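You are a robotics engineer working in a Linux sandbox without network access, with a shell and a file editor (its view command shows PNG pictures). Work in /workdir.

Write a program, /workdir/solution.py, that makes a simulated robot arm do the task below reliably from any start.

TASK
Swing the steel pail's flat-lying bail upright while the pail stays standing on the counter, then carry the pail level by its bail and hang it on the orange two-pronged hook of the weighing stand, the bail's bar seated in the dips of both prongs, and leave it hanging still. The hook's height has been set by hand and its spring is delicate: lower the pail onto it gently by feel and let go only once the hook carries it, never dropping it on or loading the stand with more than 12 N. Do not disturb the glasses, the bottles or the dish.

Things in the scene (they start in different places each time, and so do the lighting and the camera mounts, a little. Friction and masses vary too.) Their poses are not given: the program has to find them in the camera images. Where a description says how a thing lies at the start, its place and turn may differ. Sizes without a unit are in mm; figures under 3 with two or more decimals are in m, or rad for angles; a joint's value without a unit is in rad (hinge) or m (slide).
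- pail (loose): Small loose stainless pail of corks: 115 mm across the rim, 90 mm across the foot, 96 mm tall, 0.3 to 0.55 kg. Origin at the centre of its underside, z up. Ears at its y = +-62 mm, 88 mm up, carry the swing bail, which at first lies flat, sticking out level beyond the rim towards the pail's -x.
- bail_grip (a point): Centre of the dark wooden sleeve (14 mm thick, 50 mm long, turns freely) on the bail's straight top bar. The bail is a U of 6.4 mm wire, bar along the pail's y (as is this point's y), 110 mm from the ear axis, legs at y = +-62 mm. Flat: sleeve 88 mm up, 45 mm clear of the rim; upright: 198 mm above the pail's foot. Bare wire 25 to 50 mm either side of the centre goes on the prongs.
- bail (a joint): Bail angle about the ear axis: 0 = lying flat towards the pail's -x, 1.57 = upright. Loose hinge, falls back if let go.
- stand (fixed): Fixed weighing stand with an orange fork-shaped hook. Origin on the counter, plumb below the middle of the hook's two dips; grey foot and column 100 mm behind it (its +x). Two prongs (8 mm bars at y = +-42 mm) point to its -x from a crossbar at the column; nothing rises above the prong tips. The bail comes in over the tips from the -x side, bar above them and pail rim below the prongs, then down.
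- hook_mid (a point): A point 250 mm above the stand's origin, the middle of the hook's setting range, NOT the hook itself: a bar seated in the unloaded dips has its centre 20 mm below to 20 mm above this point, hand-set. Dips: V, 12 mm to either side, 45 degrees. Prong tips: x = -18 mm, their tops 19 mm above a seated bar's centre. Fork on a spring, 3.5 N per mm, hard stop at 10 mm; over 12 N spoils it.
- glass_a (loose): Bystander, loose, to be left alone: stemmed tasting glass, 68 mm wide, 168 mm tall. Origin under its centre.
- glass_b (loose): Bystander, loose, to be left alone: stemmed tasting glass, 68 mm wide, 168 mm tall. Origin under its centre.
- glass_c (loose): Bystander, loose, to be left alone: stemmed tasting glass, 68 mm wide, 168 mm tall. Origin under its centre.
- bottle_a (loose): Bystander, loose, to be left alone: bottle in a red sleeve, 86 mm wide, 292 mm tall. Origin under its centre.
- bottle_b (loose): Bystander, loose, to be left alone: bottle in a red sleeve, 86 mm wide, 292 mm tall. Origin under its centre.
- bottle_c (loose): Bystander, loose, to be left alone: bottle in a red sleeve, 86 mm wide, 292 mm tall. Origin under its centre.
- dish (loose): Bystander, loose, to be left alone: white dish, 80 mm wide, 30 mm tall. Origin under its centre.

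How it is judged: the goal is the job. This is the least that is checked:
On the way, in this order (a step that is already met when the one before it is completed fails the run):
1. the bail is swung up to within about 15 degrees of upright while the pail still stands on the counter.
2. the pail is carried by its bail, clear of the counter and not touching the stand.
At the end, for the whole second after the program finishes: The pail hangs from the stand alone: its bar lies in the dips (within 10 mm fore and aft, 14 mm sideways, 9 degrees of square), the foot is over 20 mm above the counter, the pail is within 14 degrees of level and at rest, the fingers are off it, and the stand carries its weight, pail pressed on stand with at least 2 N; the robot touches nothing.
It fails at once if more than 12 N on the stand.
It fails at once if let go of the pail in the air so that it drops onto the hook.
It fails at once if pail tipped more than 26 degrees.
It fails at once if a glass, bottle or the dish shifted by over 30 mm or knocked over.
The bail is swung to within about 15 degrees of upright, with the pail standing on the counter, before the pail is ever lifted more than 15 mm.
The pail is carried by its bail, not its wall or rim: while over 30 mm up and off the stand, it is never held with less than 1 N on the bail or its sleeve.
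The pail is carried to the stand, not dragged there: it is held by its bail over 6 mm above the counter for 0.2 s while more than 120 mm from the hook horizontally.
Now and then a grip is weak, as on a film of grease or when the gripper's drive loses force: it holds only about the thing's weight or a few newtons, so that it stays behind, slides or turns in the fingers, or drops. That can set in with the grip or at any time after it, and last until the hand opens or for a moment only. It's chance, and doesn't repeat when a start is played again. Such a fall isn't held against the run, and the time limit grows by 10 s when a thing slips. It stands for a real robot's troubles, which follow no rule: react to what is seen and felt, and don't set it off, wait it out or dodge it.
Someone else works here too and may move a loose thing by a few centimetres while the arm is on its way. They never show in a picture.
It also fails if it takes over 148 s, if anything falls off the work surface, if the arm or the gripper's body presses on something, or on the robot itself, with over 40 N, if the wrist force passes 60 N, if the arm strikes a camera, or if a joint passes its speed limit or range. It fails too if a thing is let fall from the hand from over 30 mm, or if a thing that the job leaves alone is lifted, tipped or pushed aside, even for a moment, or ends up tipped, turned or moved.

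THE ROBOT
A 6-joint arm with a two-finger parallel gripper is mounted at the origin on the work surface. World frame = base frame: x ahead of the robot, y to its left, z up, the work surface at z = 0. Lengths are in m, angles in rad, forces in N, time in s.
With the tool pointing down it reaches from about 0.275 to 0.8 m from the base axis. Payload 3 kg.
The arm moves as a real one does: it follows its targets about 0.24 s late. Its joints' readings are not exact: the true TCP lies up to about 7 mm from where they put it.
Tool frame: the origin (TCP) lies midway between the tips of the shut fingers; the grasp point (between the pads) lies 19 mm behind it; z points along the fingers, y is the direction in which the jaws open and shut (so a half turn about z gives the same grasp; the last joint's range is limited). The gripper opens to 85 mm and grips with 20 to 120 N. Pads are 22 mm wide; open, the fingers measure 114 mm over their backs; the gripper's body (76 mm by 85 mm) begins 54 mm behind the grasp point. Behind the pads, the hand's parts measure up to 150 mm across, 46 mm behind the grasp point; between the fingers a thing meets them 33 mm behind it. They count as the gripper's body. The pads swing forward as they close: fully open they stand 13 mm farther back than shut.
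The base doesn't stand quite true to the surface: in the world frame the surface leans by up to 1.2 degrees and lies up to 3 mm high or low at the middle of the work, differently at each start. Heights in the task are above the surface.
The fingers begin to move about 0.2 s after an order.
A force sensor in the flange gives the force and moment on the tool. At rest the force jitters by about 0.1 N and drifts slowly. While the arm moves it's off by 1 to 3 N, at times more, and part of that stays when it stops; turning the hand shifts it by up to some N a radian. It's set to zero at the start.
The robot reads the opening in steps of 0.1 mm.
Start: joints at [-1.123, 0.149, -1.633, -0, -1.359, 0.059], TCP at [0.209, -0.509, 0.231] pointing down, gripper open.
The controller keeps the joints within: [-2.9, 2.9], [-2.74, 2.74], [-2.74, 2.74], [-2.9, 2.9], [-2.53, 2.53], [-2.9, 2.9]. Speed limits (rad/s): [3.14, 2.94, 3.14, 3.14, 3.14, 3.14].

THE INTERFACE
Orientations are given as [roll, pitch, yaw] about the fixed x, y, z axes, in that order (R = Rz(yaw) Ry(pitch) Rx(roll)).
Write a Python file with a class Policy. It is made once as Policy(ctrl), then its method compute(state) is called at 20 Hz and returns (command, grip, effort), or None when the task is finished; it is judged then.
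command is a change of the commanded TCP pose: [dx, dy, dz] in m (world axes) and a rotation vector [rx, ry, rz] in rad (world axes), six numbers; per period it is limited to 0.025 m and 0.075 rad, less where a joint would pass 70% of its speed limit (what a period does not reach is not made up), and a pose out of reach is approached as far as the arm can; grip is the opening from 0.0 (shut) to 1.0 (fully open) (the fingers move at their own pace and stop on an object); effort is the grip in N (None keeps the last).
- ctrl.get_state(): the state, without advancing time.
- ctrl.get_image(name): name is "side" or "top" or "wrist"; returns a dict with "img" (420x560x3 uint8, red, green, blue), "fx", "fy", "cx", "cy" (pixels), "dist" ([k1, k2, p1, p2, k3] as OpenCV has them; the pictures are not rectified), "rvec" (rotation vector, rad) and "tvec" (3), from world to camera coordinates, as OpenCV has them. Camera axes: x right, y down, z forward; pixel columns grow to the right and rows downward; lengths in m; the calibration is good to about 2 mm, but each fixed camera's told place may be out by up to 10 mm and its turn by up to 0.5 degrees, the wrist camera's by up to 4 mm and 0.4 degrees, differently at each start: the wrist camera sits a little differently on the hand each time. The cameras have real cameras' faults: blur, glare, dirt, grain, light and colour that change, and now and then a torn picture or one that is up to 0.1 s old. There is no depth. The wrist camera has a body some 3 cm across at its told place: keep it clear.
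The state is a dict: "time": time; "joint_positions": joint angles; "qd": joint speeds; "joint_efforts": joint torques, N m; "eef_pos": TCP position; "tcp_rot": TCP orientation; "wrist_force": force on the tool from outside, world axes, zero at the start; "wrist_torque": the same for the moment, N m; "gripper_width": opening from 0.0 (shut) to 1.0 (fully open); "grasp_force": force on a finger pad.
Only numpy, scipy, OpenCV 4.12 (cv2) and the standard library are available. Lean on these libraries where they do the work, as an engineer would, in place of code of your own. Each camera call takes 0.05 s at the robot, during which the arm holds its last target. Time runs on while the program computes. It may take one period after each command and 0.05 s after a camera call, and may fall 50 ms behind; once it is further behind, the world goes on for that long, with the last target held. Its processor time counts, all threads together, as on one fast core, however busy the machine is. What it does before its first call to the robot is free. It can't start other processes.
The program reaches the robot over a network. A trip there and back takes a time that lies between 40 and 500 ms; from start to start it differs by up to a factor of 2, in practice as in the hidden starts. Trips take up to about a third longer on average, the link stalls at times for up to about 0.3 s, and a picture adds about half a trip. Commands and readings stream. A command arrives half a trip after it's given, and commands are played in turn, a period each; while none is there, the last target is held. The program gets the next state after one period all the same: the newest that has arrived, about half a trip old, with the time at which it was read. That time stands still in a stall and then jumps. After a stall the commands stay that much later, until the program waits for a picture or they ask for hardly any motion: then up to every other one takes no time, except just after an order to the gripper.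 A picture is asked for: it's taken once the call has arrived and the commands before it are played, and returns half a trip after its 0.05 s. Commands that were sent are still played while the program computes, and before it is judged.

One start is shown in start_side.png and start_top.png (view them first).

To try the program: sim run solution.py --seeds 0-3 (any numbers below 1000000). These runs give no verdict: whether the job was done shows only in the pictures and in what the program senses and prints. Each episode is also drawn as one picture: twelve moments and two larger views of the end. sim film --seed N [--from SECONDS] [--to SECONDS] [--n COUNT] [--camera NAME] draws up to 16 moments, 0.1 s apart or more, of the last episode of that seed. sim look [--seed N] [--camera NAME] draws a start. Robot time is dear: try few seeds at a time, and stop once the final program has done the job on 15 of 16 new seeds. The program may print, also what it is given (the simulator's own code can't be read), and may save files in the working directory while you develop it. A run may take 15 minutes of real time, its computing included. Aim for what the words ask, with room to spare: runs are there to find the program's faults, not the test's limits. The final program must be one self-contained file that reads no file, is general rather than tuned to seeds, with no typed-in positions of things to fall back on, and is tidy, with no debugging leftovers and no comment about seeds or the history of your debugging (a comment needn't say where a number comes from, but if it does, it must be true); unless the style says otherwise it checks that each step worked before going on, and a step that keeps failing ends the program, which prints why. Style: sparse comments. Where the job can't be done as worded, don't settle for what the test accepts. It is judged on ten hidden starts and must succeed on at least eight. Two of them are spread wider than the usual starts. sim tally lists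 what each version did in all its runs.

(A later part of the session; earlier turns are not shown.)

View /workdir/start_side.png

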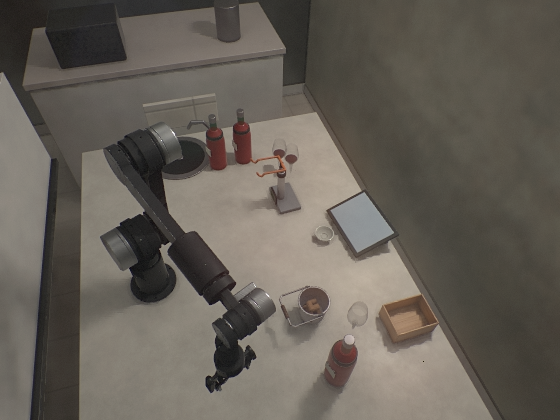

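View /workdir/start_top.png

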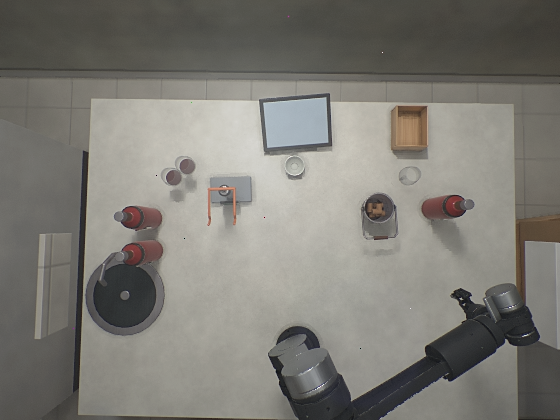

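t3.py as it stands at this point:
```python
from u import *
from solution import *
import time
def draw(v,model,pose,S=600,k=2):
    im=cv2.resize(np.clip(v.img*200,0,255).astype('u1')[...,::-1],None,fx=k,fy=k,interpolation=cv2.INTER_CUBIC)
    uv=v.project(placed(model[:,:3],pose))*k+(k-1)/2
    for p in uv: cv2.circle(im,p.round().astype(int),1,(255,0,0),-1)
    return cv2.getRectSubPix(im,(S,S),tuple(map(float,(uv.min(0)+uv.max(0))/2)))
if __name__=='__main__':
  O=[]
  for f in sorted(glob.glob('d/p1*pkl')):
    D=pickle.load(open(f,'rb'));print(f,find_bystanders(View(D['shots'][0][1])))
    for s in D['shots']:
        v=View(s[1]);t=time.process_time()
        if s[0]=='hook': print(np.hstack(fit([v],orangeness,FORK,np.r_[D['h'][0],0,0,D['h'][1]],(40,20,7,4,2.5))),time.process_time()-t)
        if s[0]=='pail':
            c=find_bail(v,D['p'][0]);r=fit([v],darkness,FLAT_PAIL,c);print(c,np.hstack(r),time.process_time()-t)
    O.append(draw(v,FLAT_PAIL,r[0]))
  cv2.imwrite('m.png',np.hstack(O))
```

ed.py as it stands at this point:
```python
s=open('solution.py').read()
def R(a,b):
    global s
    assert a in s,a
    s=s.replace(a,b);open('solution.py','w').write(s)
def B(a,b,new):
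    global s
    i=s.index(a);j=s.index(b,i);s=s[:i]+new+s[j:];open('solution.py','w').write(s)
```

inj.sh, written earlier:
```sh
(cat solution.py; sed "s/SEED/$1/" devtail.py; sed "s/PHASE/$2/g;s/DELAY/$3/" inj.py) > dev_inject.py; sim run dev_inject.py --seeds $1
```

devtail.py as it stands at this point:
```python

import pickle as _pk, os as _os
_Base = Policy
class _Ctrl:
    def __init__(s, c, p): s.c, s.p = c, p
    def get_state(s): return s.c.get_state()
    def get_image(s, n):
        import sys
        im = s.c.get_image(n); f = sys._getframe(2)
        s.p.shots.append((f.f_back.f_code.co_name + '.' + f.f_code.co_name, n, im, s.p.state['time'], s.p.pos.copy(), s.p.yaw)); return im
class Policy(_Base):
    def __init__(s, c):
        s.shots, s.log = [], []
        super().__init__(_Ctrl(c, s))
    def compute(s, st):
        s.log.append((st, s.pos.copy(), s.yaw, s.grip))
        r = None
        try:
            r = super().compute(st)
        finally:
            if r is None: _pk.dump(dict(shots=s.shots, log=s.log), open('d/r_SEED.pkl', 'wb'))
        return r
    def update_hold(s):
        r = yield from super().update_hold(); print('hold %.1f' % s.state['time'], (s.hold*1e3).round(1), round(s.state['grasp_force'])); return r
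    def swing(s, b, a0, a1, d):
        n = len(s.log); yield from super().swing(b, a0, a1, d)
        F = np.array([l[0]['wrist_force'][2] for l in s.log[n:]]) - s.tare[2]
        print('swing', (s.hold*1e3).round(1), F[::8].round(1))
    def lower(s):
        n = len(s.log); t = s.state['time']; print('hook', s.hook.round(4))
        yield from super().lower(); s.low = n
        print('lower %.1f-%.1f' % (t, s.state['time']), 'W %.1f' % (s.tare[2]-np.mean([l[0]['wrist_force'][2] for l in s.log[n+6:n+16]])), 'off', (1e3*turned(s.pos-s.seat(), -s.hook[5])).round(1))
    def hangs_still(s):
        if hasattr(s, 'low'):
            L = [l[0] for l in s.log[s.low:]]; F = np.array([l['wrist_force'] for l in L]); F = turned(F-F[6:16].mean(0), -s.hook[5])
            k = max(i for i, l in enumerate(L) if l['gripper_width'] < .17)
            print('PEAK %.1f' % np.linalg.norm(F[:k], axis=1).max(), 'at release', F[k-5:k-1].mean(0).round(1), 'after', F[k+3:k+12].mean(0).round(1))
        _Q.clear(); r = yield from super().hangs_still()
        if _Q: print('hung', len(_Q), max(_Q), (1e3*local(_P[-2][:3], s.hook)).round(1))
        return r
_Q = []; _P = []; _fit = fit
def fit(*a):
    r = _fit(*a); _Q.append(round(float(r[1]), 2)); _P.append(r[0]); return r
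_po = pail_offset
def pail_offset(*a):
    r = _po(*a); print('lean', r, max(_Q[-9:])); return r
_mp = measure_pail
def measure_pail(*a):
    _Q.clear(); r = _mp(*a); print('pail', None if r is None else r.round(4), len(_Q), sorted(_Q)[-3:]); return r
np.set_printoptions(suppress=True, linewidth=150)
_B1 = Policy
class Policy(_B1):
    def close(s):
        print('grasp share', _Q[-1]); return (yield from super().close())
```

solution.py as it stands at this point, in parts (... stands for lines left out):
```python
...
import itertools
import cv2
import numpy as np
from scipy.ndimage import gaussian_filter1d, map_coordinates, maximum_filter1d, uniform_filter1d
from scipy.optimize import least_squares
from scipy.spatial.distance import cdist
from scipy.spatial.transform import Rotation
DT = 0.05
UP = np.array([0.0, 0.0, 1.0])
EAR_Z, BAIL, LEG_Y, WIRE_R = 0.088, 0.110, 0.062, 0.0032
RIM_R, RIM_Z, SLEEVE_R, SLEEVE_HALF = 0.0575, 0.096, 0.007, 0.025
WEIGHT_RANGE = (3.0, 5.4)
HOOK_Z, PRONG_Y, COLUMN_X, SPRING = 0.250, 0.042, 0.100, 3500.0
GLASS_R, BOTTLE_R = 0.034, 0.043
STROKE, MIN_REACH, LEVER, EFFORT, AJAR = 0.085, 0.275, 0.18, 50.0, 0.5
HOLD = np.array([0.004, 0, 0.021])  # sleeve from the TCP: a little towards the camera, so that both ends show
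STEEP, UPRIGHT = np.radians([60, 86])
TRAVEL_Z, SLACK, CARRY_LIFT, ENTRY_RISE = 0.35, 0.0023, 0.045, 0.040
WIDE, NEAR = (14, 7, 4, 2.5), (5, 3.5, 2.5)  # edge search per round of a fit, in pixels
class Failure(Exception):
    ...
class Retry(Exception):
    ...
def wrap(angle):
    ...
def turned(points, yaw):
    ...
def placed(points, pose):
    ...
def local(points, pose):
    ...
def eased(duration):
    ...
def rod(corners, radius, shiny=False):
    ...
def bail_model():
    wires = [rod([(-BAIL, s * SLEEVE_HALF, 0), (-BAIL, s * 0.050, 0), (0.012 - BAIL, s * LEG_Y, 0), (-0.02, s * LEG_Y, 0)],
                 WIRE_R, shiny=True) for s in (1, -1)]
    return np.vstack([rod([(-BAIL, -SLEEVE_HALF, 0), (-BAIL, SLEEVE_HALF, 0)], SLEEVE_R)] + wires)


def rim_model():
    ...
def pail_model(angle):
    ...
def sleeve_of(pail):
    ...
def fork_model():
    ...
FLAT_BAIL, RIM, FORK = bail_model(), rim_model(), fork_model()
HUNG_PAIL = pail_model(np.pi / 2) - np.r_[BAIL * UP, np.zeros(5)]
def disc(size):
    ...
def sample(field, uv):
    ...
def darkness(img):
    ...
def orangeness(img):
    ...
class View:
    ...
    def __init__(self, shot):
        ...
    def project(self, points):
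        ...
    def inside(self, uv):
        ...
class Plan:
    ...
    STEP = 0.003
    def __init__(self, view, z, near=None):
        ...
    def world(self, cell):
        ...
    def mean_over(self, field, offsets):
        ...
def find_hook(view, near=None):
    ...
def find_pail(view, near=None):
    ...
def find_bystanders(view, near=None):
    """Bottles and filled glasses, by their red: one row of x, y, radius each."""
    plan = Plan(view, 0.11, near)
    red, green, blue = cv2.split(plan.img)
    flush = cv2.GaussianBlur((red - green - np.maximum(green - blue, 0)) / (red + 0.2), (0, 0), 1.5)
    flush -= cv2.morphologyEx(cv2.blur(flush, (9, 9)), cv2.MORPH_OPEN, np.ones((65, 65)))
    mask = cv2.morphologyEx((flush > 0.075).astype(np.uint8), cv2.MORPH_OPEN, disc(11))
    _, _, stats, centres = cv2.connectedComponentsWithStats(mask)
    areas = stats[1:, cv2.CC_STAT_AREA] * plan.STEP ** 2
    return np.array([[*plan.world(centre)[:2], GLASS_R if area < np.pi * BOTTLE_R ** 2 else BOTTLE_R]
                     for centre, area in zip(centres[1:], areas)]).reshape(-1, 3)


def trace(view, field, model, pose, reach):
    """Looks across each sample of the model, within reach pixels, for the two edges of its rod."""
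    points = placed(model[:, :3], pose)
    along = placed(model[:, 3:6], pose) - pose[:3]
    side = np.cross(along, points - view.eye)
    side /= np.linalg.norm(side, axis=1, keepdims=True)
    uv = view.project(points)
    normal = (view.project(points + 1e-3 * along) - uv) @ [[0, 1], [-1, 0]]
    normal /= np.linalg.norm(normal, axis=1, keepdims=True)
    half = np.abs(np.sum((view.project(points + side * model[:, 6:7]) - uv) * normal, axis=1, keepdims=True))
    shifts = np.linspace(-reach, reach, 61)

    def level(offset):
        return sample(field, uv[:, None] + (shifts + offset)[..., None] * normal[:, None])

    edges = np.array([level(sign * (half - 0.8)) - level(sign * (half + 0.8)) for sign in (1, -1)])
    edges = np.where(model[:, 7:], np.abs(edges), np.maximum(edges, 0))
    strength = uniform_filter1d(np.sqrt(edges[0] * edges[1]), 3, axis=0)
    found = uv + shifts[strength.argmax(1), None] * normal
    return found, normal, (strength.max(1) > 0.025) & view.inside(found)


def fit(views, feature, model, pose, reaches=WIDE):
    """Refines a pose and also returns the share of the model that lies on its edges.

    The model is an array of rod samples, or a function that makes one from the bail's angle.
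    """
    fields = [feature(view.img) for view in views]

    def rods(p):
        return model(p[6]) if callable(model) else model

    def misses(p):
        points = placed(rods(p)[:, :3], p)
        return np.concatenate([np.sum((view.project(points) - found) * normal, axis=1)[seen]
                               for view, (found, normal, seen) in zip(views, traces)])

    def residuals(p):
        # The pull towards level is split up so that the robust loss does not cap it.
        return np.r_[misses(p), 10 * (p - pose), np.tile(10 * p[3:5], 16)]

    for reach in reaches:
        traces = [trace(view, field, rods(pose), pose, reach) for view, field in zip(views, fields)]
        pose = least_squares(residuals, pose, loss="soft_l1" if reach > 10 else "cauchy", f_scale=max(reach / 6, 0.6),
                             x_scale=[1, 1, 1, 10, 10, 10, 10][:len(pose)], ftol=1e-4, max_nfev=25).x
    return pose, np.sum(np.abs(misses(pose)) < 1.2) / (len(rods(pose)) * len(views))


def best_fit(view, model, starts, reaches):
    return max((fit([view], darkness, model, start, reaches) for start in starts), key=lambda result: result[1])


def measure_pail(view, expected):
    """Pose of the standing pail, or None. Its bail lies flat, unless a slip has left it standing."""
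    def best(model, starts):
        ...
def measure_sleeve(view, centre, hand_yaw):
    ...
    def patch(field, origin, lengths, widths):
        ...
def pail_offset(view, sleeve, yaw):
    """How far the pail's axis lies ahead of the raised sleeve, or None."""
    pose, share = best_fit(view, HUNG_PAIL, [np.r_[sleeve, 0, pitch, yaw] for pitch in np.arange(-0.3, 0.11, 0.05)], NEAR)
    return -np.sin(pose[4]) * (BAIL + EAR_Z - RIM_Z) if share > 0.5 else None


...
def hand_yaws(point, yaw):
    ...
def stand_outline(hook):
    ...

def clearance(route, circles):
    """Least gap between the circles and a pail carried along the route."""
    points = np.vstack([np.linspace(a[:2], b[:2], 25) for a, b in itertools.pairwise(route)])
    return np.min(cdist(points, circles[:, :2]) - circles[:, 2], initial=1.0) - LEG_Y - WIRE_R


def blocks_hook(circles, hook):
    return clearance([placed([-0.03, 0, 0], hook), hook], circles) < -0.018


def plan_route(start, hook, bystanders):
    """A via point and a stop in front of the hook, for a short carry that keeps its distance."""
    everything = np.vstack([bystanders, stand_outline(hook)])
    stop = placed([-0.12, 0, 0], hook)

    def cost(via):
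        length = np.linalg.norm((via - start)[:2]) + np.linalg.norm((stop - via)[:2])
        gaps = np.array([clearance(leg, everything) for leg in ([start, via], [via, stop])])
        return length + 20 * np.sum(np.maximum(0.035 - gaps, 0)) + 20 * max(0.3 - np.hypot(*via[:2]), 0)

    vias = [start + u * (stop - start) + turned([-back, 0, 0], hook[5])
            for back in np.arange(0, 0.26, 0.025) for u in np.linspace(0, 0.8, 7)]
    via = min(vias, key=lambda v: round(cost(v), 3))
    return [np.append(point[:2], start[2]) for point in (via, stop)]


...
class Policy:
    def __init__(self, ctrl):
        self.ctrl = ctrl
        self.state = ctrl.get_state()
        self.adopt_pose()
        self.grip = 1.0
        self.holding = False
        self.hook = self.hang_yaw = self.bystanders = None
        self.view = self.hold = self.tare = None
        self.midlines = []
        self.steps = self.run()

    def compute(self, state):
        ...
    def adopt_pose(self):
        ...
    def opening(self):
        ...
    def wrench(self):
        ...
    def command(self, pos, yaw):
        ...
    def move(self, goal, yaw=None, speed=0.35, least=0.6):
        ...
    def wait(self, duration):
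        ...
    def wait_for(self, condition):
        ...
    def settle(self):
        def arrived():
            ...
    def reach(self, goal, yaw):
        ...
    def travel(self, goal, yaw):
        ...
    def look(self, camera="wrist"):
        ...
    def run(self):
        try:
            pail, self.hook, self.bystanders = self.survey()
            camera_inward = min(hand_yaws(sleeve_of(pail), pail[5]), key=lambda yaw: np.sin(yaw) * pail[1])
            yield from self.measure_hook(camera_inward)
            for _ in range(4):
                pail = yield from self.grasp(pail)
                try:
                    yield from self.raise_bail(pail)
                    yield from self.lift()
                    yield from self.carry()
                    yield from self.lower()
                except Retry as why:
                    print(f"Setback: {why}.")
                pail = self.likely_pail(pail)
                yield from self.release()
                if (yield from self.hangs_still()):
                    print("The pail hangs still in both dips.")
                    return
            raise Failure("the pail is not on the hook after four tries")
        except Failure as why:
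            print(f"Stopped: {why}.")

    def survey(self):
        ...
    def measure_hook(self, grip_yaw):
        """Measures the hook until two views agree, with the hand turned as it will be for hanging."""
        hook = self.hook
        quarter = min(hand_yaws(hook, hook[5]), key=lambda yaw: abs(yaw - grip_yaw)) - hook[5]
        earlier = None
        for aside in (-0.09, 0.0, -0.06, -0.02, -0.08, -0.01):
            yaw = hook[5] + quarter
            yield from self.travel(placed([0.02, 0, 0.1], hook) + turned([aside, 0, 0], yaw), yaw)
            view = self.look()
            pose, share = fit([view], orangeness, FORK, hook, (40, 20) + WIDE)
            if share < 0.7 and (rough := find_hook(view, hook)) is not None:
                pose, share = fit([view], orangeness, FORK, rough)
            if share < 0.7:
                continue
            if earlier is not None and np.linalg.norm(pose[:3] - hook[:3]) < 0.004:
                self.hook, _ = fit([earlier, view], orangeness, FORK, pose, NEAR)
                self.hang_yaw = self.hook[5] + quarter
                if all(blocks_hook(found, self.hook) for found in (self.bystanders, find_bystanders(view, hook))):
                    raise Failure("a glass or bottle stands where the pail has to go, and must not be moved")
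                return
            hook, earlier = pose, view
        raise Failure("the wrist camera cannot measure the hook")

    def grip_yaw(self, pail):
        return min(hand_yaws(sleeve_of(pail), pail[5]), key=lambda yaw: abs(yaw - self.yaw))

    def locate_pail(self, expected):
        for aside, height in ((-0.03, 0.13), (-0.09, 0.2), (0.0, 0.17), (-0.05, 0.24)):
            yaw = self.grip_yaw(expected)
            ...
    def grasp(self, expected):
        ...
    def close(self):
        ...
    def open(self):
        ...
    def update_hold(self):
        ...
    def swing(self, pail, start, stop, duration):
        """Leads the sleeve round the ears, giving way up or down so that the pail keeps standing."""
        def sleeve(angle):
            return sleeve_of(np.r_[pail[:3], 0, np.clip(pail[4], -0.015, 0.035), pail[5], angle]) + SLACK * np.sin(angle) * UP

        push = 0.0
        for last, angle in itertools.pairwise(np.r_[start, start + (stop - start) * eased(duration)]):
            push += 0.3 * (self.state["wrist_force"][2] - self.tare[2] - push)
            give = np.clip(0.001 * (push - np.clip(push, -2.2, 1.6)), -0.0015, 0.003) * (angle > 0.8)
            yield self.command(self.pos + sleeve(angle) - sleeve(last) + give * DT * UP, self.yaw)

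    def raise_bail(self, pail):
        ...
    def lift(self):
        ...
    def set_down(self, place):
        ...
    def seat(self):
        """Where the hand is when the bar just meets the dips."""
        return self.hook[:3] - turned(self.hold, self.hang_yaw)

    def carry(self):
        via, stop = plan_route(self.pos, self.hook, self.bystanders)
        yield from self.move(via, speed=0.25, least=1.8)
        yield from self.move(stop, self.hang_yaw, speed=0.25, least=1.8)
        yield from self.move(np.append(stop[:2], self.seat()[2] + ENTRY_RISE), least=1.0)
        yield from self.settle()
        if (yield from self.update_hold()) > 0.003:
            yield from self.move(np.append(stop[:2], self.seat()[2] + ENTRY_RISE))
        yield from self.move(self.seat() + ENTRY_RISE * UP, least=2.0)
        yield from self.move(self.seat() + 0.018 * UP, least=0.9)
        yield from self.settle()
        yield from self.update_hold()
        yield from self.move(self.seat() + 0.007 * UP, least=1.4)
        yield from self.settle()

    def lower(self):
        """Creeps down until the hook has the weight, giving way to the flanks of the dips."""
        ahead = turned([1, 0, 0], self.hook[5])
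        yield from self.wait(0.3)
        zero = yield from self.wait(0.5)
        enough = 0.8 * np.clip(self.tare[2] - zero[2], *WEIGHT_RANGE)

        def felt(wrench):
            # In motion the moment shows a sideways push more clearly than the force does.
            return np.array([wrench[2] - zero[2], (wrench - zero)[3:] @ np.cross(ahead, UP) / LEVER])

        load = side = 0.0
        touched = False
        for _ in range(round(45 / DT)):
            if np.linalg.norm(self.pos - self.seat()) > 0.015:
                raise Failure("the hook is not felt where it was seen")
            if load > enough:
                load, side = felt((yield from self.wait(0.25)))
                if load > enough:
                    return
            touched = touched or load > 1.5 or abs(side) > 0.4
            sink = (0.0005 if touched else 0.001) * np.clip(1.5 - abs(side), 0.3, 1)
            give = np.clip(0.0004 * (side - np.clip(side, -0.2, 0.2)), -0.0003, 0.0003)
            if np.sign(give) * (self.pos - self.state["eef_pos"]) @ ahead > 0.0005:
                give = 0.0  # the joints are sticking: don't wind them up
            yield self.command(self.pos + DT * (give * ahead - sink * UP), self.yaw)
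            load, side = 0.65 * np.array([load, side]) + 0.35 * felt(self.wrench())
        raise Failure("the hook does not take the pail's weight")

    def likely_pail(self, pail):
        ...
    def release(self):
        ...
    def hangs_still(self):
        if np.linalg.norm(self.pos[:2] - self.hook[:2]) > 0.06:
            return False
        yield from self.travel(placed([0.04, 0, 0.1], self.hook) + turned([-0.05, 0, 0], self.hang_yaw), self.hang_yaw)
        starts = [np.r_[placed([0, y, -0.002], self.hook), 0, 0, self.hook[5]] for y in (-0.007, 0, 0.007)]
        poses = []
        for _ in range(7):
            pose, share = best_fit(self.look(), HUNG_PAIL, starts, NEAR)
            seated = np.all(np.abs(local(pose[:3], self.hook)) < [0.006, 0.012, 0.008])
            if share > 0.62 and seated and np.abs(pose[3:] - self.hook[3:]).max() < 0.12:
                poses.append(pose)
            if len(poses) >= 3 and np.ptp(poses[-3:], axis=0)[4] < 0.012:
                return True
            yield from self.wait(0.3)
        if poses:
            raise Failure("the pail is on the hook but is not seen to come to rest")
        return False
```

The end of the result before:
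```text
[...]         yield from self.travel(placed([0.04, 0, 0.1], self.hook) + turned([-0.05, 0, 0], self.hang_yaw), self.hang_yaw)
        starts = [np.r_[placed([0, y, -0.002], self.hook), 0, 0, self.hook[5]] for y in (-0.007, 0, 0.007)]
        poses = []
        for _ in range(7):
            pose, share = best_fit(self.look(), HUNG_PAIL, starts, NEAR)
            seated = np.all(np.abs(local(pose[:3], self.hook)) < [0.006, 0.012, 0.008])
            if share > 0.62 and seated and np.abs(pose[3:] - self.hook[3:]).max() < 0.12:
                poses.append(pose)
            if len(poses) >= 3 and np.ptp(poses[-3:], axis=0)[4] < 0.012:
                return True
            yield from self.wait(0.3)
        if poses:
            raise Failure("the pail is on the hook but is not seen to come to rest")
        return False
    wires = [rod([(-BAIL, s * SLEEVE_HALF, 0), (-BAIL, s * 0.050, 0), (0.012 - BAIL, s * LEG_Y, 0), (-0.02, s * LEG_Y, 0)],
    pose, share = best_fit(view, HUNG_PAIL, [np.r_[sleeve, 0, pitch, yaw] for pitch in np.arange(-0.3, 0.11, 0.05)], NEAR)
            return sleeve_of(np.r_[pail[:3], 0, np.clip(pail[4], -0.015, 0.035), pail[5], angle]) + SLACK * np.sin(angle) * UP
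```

```bash
cd /workdir; cat > t9.py <<'E'
from t3 import *
O=[]
for sd in(110,1):
  D=pickle.load(open(f'd/r_{sd}.pkl','rb'));V=[View(s[2]) for s in D['shots']];h0=find_hook(V[0]);h,_=fit(V[1:],orangeness,FORK,h0,(40,20)+WIDE);print(h0,h)
  for v in V:
    b=find_bystanders(v,h);print(local(np.c_[b[:,:2],b[:,2]*0+h[2]],h)[:,:2].round(3).tolist())
  if sd==110:O.append(np.hstack([s[2]['img'][...,::-1] for s in D['shots']]))
D=pickle.load(open(f'd/r_109.pkl','rb'));S=[s for s in D['shots'] if 35<s[3]<56][:3]
O.append(np.hstack([draw(View(s[2]),pail_model(p[6]),np.array(p),560) for s,p in zip(S,[[ 0.6658,-0.2848,0.0855,0.0372,0.0121,-0.475,1.5296]]+[[0.6624,-0.2785,0.0989,0.0452,-0.0158,-0.4653,1.5663]]*2)]))
cv2.imwrite('m.png',np.vstack(O))
E
python3 t9.py
```

View /workdir/m.png

```text
[0.624  0.297  0.25   0.     0.     0.1047] [ 0.6433  0.292   0.2552  0.0037 -0.0006  0.1128]
[[-0.043, 0.074], [-0.027, 0.169], [-0.151, 0.237]]
[[-0.023, 0.075]]
[[-0.024, 0.067], [-0.008, 0.167], [-0.123, 0.236]]
[ 0.591   0.303   0.25    0.      0.     -0.0349] [ 0.6091  0.2953  0.232   0.0011  0.0364 -0.059 ]
[[0.055, -0.009], [0.101, -0.002], [-0.023, 0.055], [-0.053, 0.171], [-0.216, 0.2], [-0.1, 0.222]]
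[[-0.008, 0.042], [-0.039, 0.157], [-0.181, 0.196], [-0.065, 0.219], [0.154, 0.237]]
[[0.135, 0.034], [-0.009, 0.039], [0.191, 0.18], [-0.055, 0.19], [-0.121, 0.171]]
```

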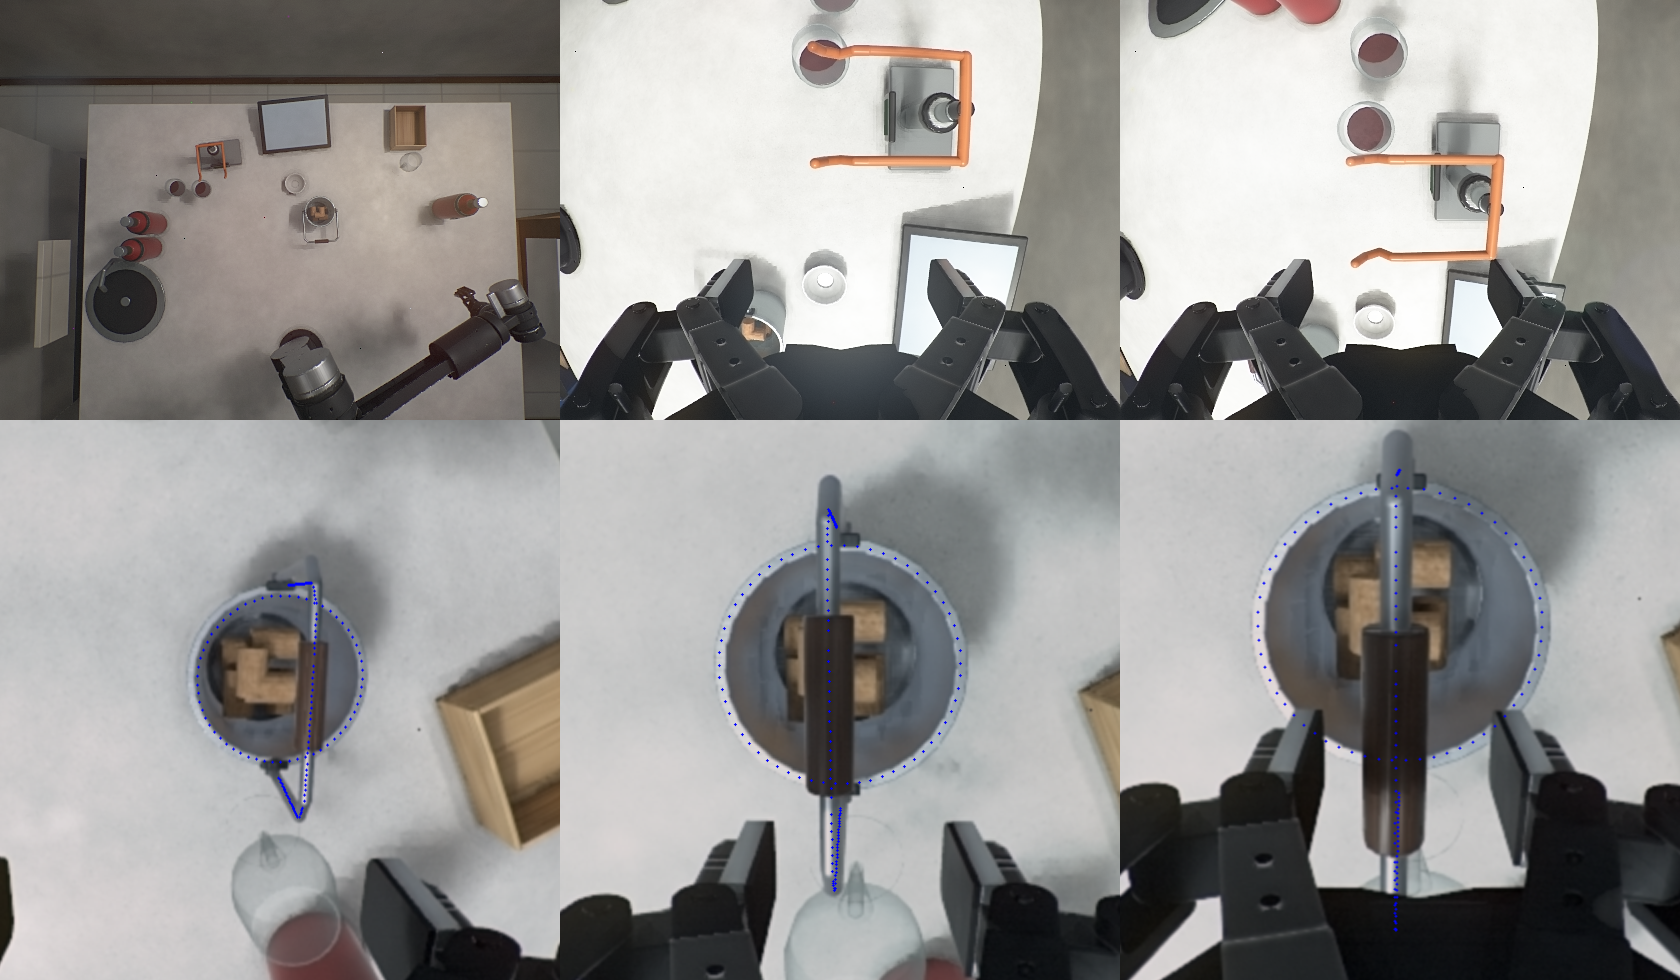

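```bash
cd /workdir; cat > t10.py <<'E'
from t3 import *
for sd,t0,t1,e in((109,35,53,[.66,-.276,.102,0,0,-.47,1.57]),(107,27,43,[.555,.1,.089,0,0,-.11,1.57]),(5,34,45,[.42,.05,.0815,0,0,-.29,1.57])):
  D=pickle.load(open(f'd/r_{sd}.pkl','rb'));e=np.array(e)
  for s in [s for s in D['shots'] if t0<s[3]<t1][:2]:
    p=measure_pail(View(s[2]),e);e=e if p is None else p;print(sd,p,sleeve_of(e),fit([View(s[2])],darkness,pail_model,e,NEAR)[1])
E
python3 t10.py; python3 - <<'E'
from ed import *
R('''    side /= np.linalg.norm(side, axis=1, keepdims=True)
''','''    broadside = np.linalg.norm(side, axis=1) > 0.2 * np.linalg.norm(points - view.eye, axis=1)
    side /= np.linalg.norm(side, axis=1, keepdims=True)
''')
R("return found, normal, (strength.max(1) > 0.025) & view.inside(found)","return found, normal, broadside & (strength.max(1) > 0.025) & view.inside(found), broadside.sum()")
R('''for the two edges of its rod."""''','''for the two edges of its rod.

    Returns where they lie, the search directions, which were found, and how many are not seen end-on.
    """''')
R("(found, normal, seen) in","(found, normal, seen, _) in")
R("(len(rods(pose)) * len(views))","sum(count for *_, count in traces)")
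R("np.tile(10 * p[3:5], 16)","np.tile(10 * p[3:5], 150 if callable(model) else 16)")
B("    wires = [rod(","    return np.vstack([rod([(-BAIL, -SL",'''    corners = np.array([(-BAIL, SLEEVE_HALF, 0), (-BAIL, 0.050, 0), (0.012 - BAIL, LEG_Y, 0), (-0.02, LEG_Y, 0)])
    wires = [rod(corners * [1, side, 1], WIRE_R, shiny=True) for side in (1, -1)]
''')
R('''    pose, share = best_fit(view, HUNG_PAIL, [np.r_[sleeve, 0, pitch, yaw] for pitch in np.arange(-0.3, 0.11, 0.05)], NEAR)
''','''    pose, share = fit_hung(view, [np.r_[sleeve, 0, pitch, yaw] for pitch in np.arange(-0.35, 0.21, 0.05)])
''')
B("def best_fit","def measure_pail",'''def fit_hung(view, starts):
    return max((fit([view], darkness, HUNG_PAIL, start, NEAR) for start in starts), key=lambda result: result[1])


''')
R("best_fit(self.look(), HUNG_PAIL, starts, NEAR)","fit_hung(self.look(), starts)")
R("if share > 0.5 else None","if share > 0.42 else None")
R('''        def sleeve(angle):
            return sleeve_of(np.r_[pail[:3], 0, np.clip(pail[4], -0.015, 0.035), pail[5], angle])''','''        pitch = np.clip(pail[4], -0.015, 0.035)

        def sleeve(angle):
            return sleeve_of(np.r_[pail[:3], 0, pitch, pail[5], angle])''')
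B("def plan_route","    def cost(via)",'''def plan_entry(hook, bystanders):
    """A stop in front of the hook, a gate before the prong tips and the seat, giving any bystander room."""
    def points(option):
        aside, shift = option
        return placed([(-0.12, aside + shift, 0), (-0.045, shift, 0), (0, shift, 0)], hook)

    def cost(option):
        return max(0.015 - clearance(points(option), bystanders), 0) + 0.01 * abs(option[0]) + 0.2 * abs(option[1])

    return points(min(itertools.product(np.linspace(-0.1, 0.1, 5), (-0.005, 0, 0.005)), key=cost))


def plan_via(start, stop, hook, bystanders):
    """A via point for a short carry that keeps its distance from everything."""
    everything = np.vstack([bystanders, stand_outline(hook)])

''')
R('''    via = min(vias, key=lambda v: round(cost(v), 3))
    return [np.append(point[:2], start[2]) for point in (via, stop)]
''','''    return min(vias, key=lambda via: round(cost(via), 3))
''')
R('''                if all(blocks_hook(found, self.hook) for found in (self.bystanders, find_bystanders(view, hook))):
                    raise Failure("a glass or bottle stands where the pail has to go, and must not be moved")
''','')
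R('''    def grip_yaw(''','''    def check_way_in(self):
        """Plans the way onto the hook round the bystanders that both cameras show."""
        near = find_bystanders(self.view, self.hook)
        near = near[cdist(near[:, :2], self.bystanders[:, :2]).min(1, initial=1.0) < 0.045]
        self.entry = plan_entry(self.hook, near)
        if clearance(self.entry, near) < -0.015:  # the bail's legs may pass over a glass, the pail's wall may not
            raise Failure("a glass or bottle stands where the pail has to go, and must not be moved")

    def grip_yaw(''')
B("def blocks_hook","def plan_entry","")
R('''camera_inward)
            for''','''camera_inward)
            self.check_way_in()
            for''')
R("self.hang_yaw = self.bystanders = None","self.hang_yaw = self.bystanders = self.entry = None")
R("return self.hook[:3] - turned(self.hold","return self.entry[-1] - turned(self.hold")
R('''        via, stop = plan_route(self.pos, self.hook, self.bystanders)
        yield from self.move(via, speed''','''        stop, gate, seat = self.entry
        stop = np.append(stop[:2], self.pos[2])
        yield from self.move(plan_via(self.pos, stop, self.hook, self.bystanders), speed''')
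R('''        yield from self.move(self.seat() + ENTRY_RISE * UP, least=2.0)''','''        if abs(local(stop, self.hook)[1]) > 0.02:
            yield from self.move(self.seat() + gate - seat + ENTRY_RISE * UP, least=2.0)
        yield from self.move(self.seat() + ENTRY_RISE * UP, least=2.0)''')
R("Plan(view, 0.11, near)","Plan(view, 0.09, near)")
E
echo; python3 t10.py; sed -i 's/_Q\[-9:\]/_Q[-12:]/' devtail.py
cat > t11.py <<'E'
from t3 import *
import solution as S
for f in sorted(glob.glob('d/r_*.pkl')):
  D=pickle.load(open(f,'rb'));H=[i for i,s in enumerate(D['shots']) if 'update_hold' in s[0]]
  if not H: continue
  s=D['shots'][H[0]];y=s[5]-np.sign(s[5])*np.pi/2;v=View(s[2]);c=measure_sleeve(v,s[4]+[0,0,.018],s[5])
  p,q=fit_hung(v,[np.r_[c,0,a,y] for a in np.arange(-.35,.21,.05)]);print(f,round(q,2),p[4].round(3),end='; ')
E
python3 t11.py
```

```text
109 [ 0.6651 -0.2864  0.0818  0.0201 -0.0031 -0.4764  1.5515] [ 0.662  -0.2873  0.1917] 0.6818181818181818
109 [ 0.6624 -0.2785  0.0994  0.0597 -0.0169 -0.4667  1.5673] [ 0.6575 -0.2833  0.2092] 0.7532467532467533
107 [ 0.5328  0.1028  0.0864 -0.0091 -0.0032 -0.299   1.5744] [0.5331 0.1038 0.1964] 0.8181818181818182
107 [ 0.5326  0.1029  0.0859 -0.0091  0.0009 -0.304   1.5721] [0.5331 0.1038 0.1959] 0.7987012987012987
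5 [ 0.4206  0.008   0.0837 -0.0025  0.0001 -0.1572  1.4911] [0.412  0.0096 0.1933] 0.8896103896103896
5 [ 0.4204  0.0092  0.0844  0.0103  0.0041 -0.1618  1.4834] [0.4112 0.0095 0.194 ] 0.8896103896103896

109 [ 0.6636 -0.2812  0.096  -0.0013 -0.0002 -0.4766  1.5518] [ 0.6618 -0.2801  0.206 ] 0.8120300751879699
109 [ 0.6628 -0.2788  0.0977 -0.0021 -0.0005 -0.4689  1.5467] [ 0.6605 -0.2774  0.2077] 0.8828125
107 None [0.5549 0.1    0.199 ] 0.53125
107 [ 0.5325  0.1029  0.0857  0.0029 -0.0007 -0.3275  1.6828] [0.544  0.0987 0.195 ] 0.7265625
5 [ 0.4206  0.008   0.0837 -0.0008  0.0002 -0.1576  1.4913] [0.412  0.0095 0.1933] 0.8961038961038961
5 [ 0.4204  0.0091  0.0843  0.0009  0.0003 -0.1606  1.4877] [0.4114 0.0105 0.1939] 0.84375
d/r_100.pkl 0.78 -0.046; d/r_101.pkl 0.68 -0.076; d/r_102.pkl 0.65 -0.055; d/r_103.pkl 0.7 -0.023; d/r_104.pkl 0.8 -0.027; d/r_105.pkl 0.71 -0.051; d/r_106.pkl 0.62 -0.369; d/r_107.pkl 0.68 -0.017; d/r_108.pkl 0.68 -0.086; d/r_109.pkl 0.7 -0.074; d/r_11.pkl 0.8 -0.119; d/r_13.pkl 0.76 0.002; d/r_16.pkl 0.6 -0.049; d/r_18.pkl 0.71 -0.09; d/r_3.pkl 0.71 -0.174; d/r_4.pkl 0.74 -0.002; d/r_5.pkl 0.72 -0.06; d/r_6.pkl 0.61 -0.055;
```

```bash
cd /workdir; python3 - <<'E'
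from ed import *
R("return found, normal, broadside & (strength.max(1) > 0.025) & view.inside(found), broadside.sum()","return found, normal, strength.max(1) * (broadside & view.inside(found)), broadside.sum()")
R("which were found, and how many are","their contrast, and how many samples are")
R('''axis=1)[seen]
                               for view, (found, normal, seen, _)''','''axis=1)[contrast > 0.025]
                               for view, (found, normal, contrast, _)''')
B("def measure_pail","def measure_sleeve",'''def raised_bails(view, centre, yaw):
    """The likeliest poses for a pail near this centre and yaw whose bail has stayed up."""
    rim, _ = max((fit([view], darkness, RIM, np.r_[centre + [dx, dy, 0], 0, 0, yaw], NEAR)
                  for dx, dy in itertools.product((-0.006, 0, 0.006), repeat=2)), key=lambda result: result[1])
    field = darkness(view.img)

    def contrast(pose):
        return np.sqrt(trace(view, field, pail_model(pose[6])[:len(FLAT_BAIL)], pose, 3)[2]).sum()

    poses = [np.r_[rim[:3], 0, 0, yaw + turn, angle]
             for turn in np.linspace(-0.5, 0.5, 15) for angle in np.radians(np.arange(60, 121, 2))]
    return sorted(poses, key=contrast)[-6:]


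def measure_pail(view, expected):
    """Pose of the standing pail, or None. Its bail lies flat, unless a slip has left it standing."""
    def standing(model, starts, reaches):
        fits = [fit([view], darkness, model, start, reaches) for start in starts]
        return [(pose, share) for pose, share in fits
                if share > 0.68 and np.abs(pose[3:5]).max() < 0.08 and abs(pose[2] - EAR_Z) < 0.025]

    centre, flat = find_pail(view, expected)
    found = standing(pail_model(0), flat + [np.r_[expected[:6], 0]], WIDE)
    if expected[6] > 0.5 and not found:
        for around in [expected] if centre is None else [centre, expected]:
            found += standing(pail_model, raised_bails(view, np.r_[around[:2], expected[2]], expected[5]), NEAR)
    return max(found, key=lambda result: result[1], default=(None, 0))[0]


''')
E
time python3 t10.py
```

```text
109 [ 0.6639 -0.282   0.0942  0.0022  0.0009 -0.4764  1.5483] [ 0.6617 -0.2812  0.2041] 0.7681159420289855
109 [ 0.6628 -0.2789  0.0976 -0.0021 -0.0005 -0.4695  1.5461] [ 0.6604 -0.2774  0.2076] 0.8828125
107 [ 0.5327  0.1029  0.0863 -0.0006 -0.0007 -0.3015  1.5714] [0.5327 0.1029 0.1963] 0.7734375
107 [ 0.5326  0.103   0.0856  0.0058  0.0001 -0.3039  1.5718] [0.5325 0.1023 0.1956] 0.765625
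5 [ 0.4206  0.008   0.0837 -0.0004  0.0001 -0.1576  1.4912] [0.412  0.0095 0.1934] 0.9025974025974026
5 [ 0.4204  0.0091  0.0843  0.0013  0.0004 -0.1609  1.4875] [0.4114 0.0104 0.1939] 0.84375

real	0m12.713s
user	0m13.042s
sys	0m0.124s
```

```bash
cd /workdir; python3 - <<'E'
from ed import *
R("and not found:","and all(share < 0.8 for _, share in found):")
R("        load = side = 0.0\n","        load = side = peak = 0.0\n")
R('''                if load > enough:
                    return
''','''                if load > enough:
                    print(f"The hook carries {load:.1f} N; most felt: {max(peak, np.hypot(load, side)):.1f} N.")
                    return
            peak = max(peak, np.hypot(load, side))
''')
E
bash inj.sh 111 carry 1.0
(cat solution.py; sed "s/SEED/112/" devtail.py; cat <<'E'
_pe = plan_entry
def plan_entry(h, b):
    r = _pe(h, np.array([[*placed([-.13, .07, 0], h)[:2], .034]])); print('entry', local(r, h).round(3)); return r
E
) > dev_inject.py; sim run dev_inject.py --seeds 112; awk 'length>120' solution.py
```

```text
seed 111: ran (85.7 s, 5.62 s of it while the program computed)
  peaks (forces smoothed over 0.04 s; joint_speed as a share of its limit): {'wrist_N': 4.97, 'joint_speed': 0.25}
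  printed:
    pail [ 0.6094  0.0595  0.0928 -0.0115  0.0205 -0.0127  0.    ] 5 [0.55, 0.94, 0.94]
    pail [ 0.6094  0.0606  0.0935 -0.0157  0.0132 -0.0123  0.    ] 5 [0.43, 0.94, 0.94]
    grasp share 0.67
    swing [ 4.  0. 21.] [ 1.9  1.8  0.6 -0.9 -2.   0.4]
    swing [ 4.  0. 21.] [ 0.8 -0.2 -1.5 -2.  -1.  -0.5 -0.1]
    hold 25.0 [ 2.5 -0.2 16.6] 49
    lean 0.0060608319984574305 0.65
    hold 29.0 [ 2.7 -0.1 16.8] 49
    INJECT 30.3083
    Setback: the sleeve slipped out of the fingers.
    pail [ 0.5445 -0.0221  0.0897 -0.0059  0.     -0.2564  1.4999] 32 [0.83, 0.83, 0.85]
    pail [ 0.5447 -0.0223  0.0906 -0.0012  0.0008 -0.2711  1.5095] 34 [0.92, 0.93, 0.93]
    grasp share 0.79
    hold 48.7 [ 1.2 -0.  21. ] 49
    lean 0.00602750447692479 0.65
    hold 52.6 [ 1.5 -0.  21. ] 49
    hold 59.1 [ 1.3 -0.  21. ] 49
    hold 63.3 [ 1.6 -0.  21. ] 49
    hook [ 0.5726 -0.2856  0.2457 -0.0199  0.0302  0.2786]
    The hook carries 4.3 N; most felt: 5.0 N.
    lower 65.0-77.4 W 2.2 off [ 0.2 -0.  -3.8]
    PEAK 6.9 at release [4.7 1.9 4.2] after [ 0.3 -0.4  3.2]
    hung 9 0.86 [ 0.5 -1.4 -2. ]
    The pail hangs still in both dips.
seed 111 drawn, picture: /workdir/pics/film_30_111.png
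1 run
seed 112: ran (64.28 s, 1.32 s of it while the program computed)
  peaks (forces smoothed over 0.04 s; joint_speed as a share of its limit): {'wrist_N': 4.63, 'joint_speed': 0.34}
  printed:
    entry [[-0.12  -0.105  0.   ]
     [-0.045 -0.005  0.   ]
     [ 0.    -0.005  0.   ]]
    pail [ 0.6145  0.1897  0.0891 -0.0277  0.0136 -0.332   0.    ] 5 [0.4, 0.92, 0.93]
    pail [ 0.6142  0.1905  0.0898 -0.0168  0.001  -0.3263  0.    ] 5 [0.56, 0.78, 0.79]
    grasp share 0.62
    swing [ 4.  0. 21.] [ 1.4  1.6  1.5 -1.1 -0.5 -0.6]
    swing [ 4.  0. 21.] [-0.4  0.7 -0.5 -0.3  0.6  1.3  4.1]
    hold 25.7 [ 3.  -1.5 17.2] 49
    lean 0.008254214655784433 0.74
    hold 29.9 [ 3.2 -1.4 17.5] 49
    hold 37.2 [ 2.9 -1.5 17.1] 49
    hold 43.6 [ 2.7 -1.4 16.8] 49
    hook [ 0.4437 -0.1389  0.2591 -0.0142  0.0085 -0.1453]
    The hook carries 2.8 N; most felt: 2.8 N.
    lower 45.4-55.9 W 2.4 off [-0.4  0.  -1.4]
    PEAK 4.0 at release [1.1 0.3 3.6] after [ 0.5 -0.2  2.4]
    hung 9 0.87 [-0.8 -6.2 -1.1]
    The pail hangs still in both dips.
seed 112 drawn, picture: /workdir/pics/film_31_112.png
1 run
```

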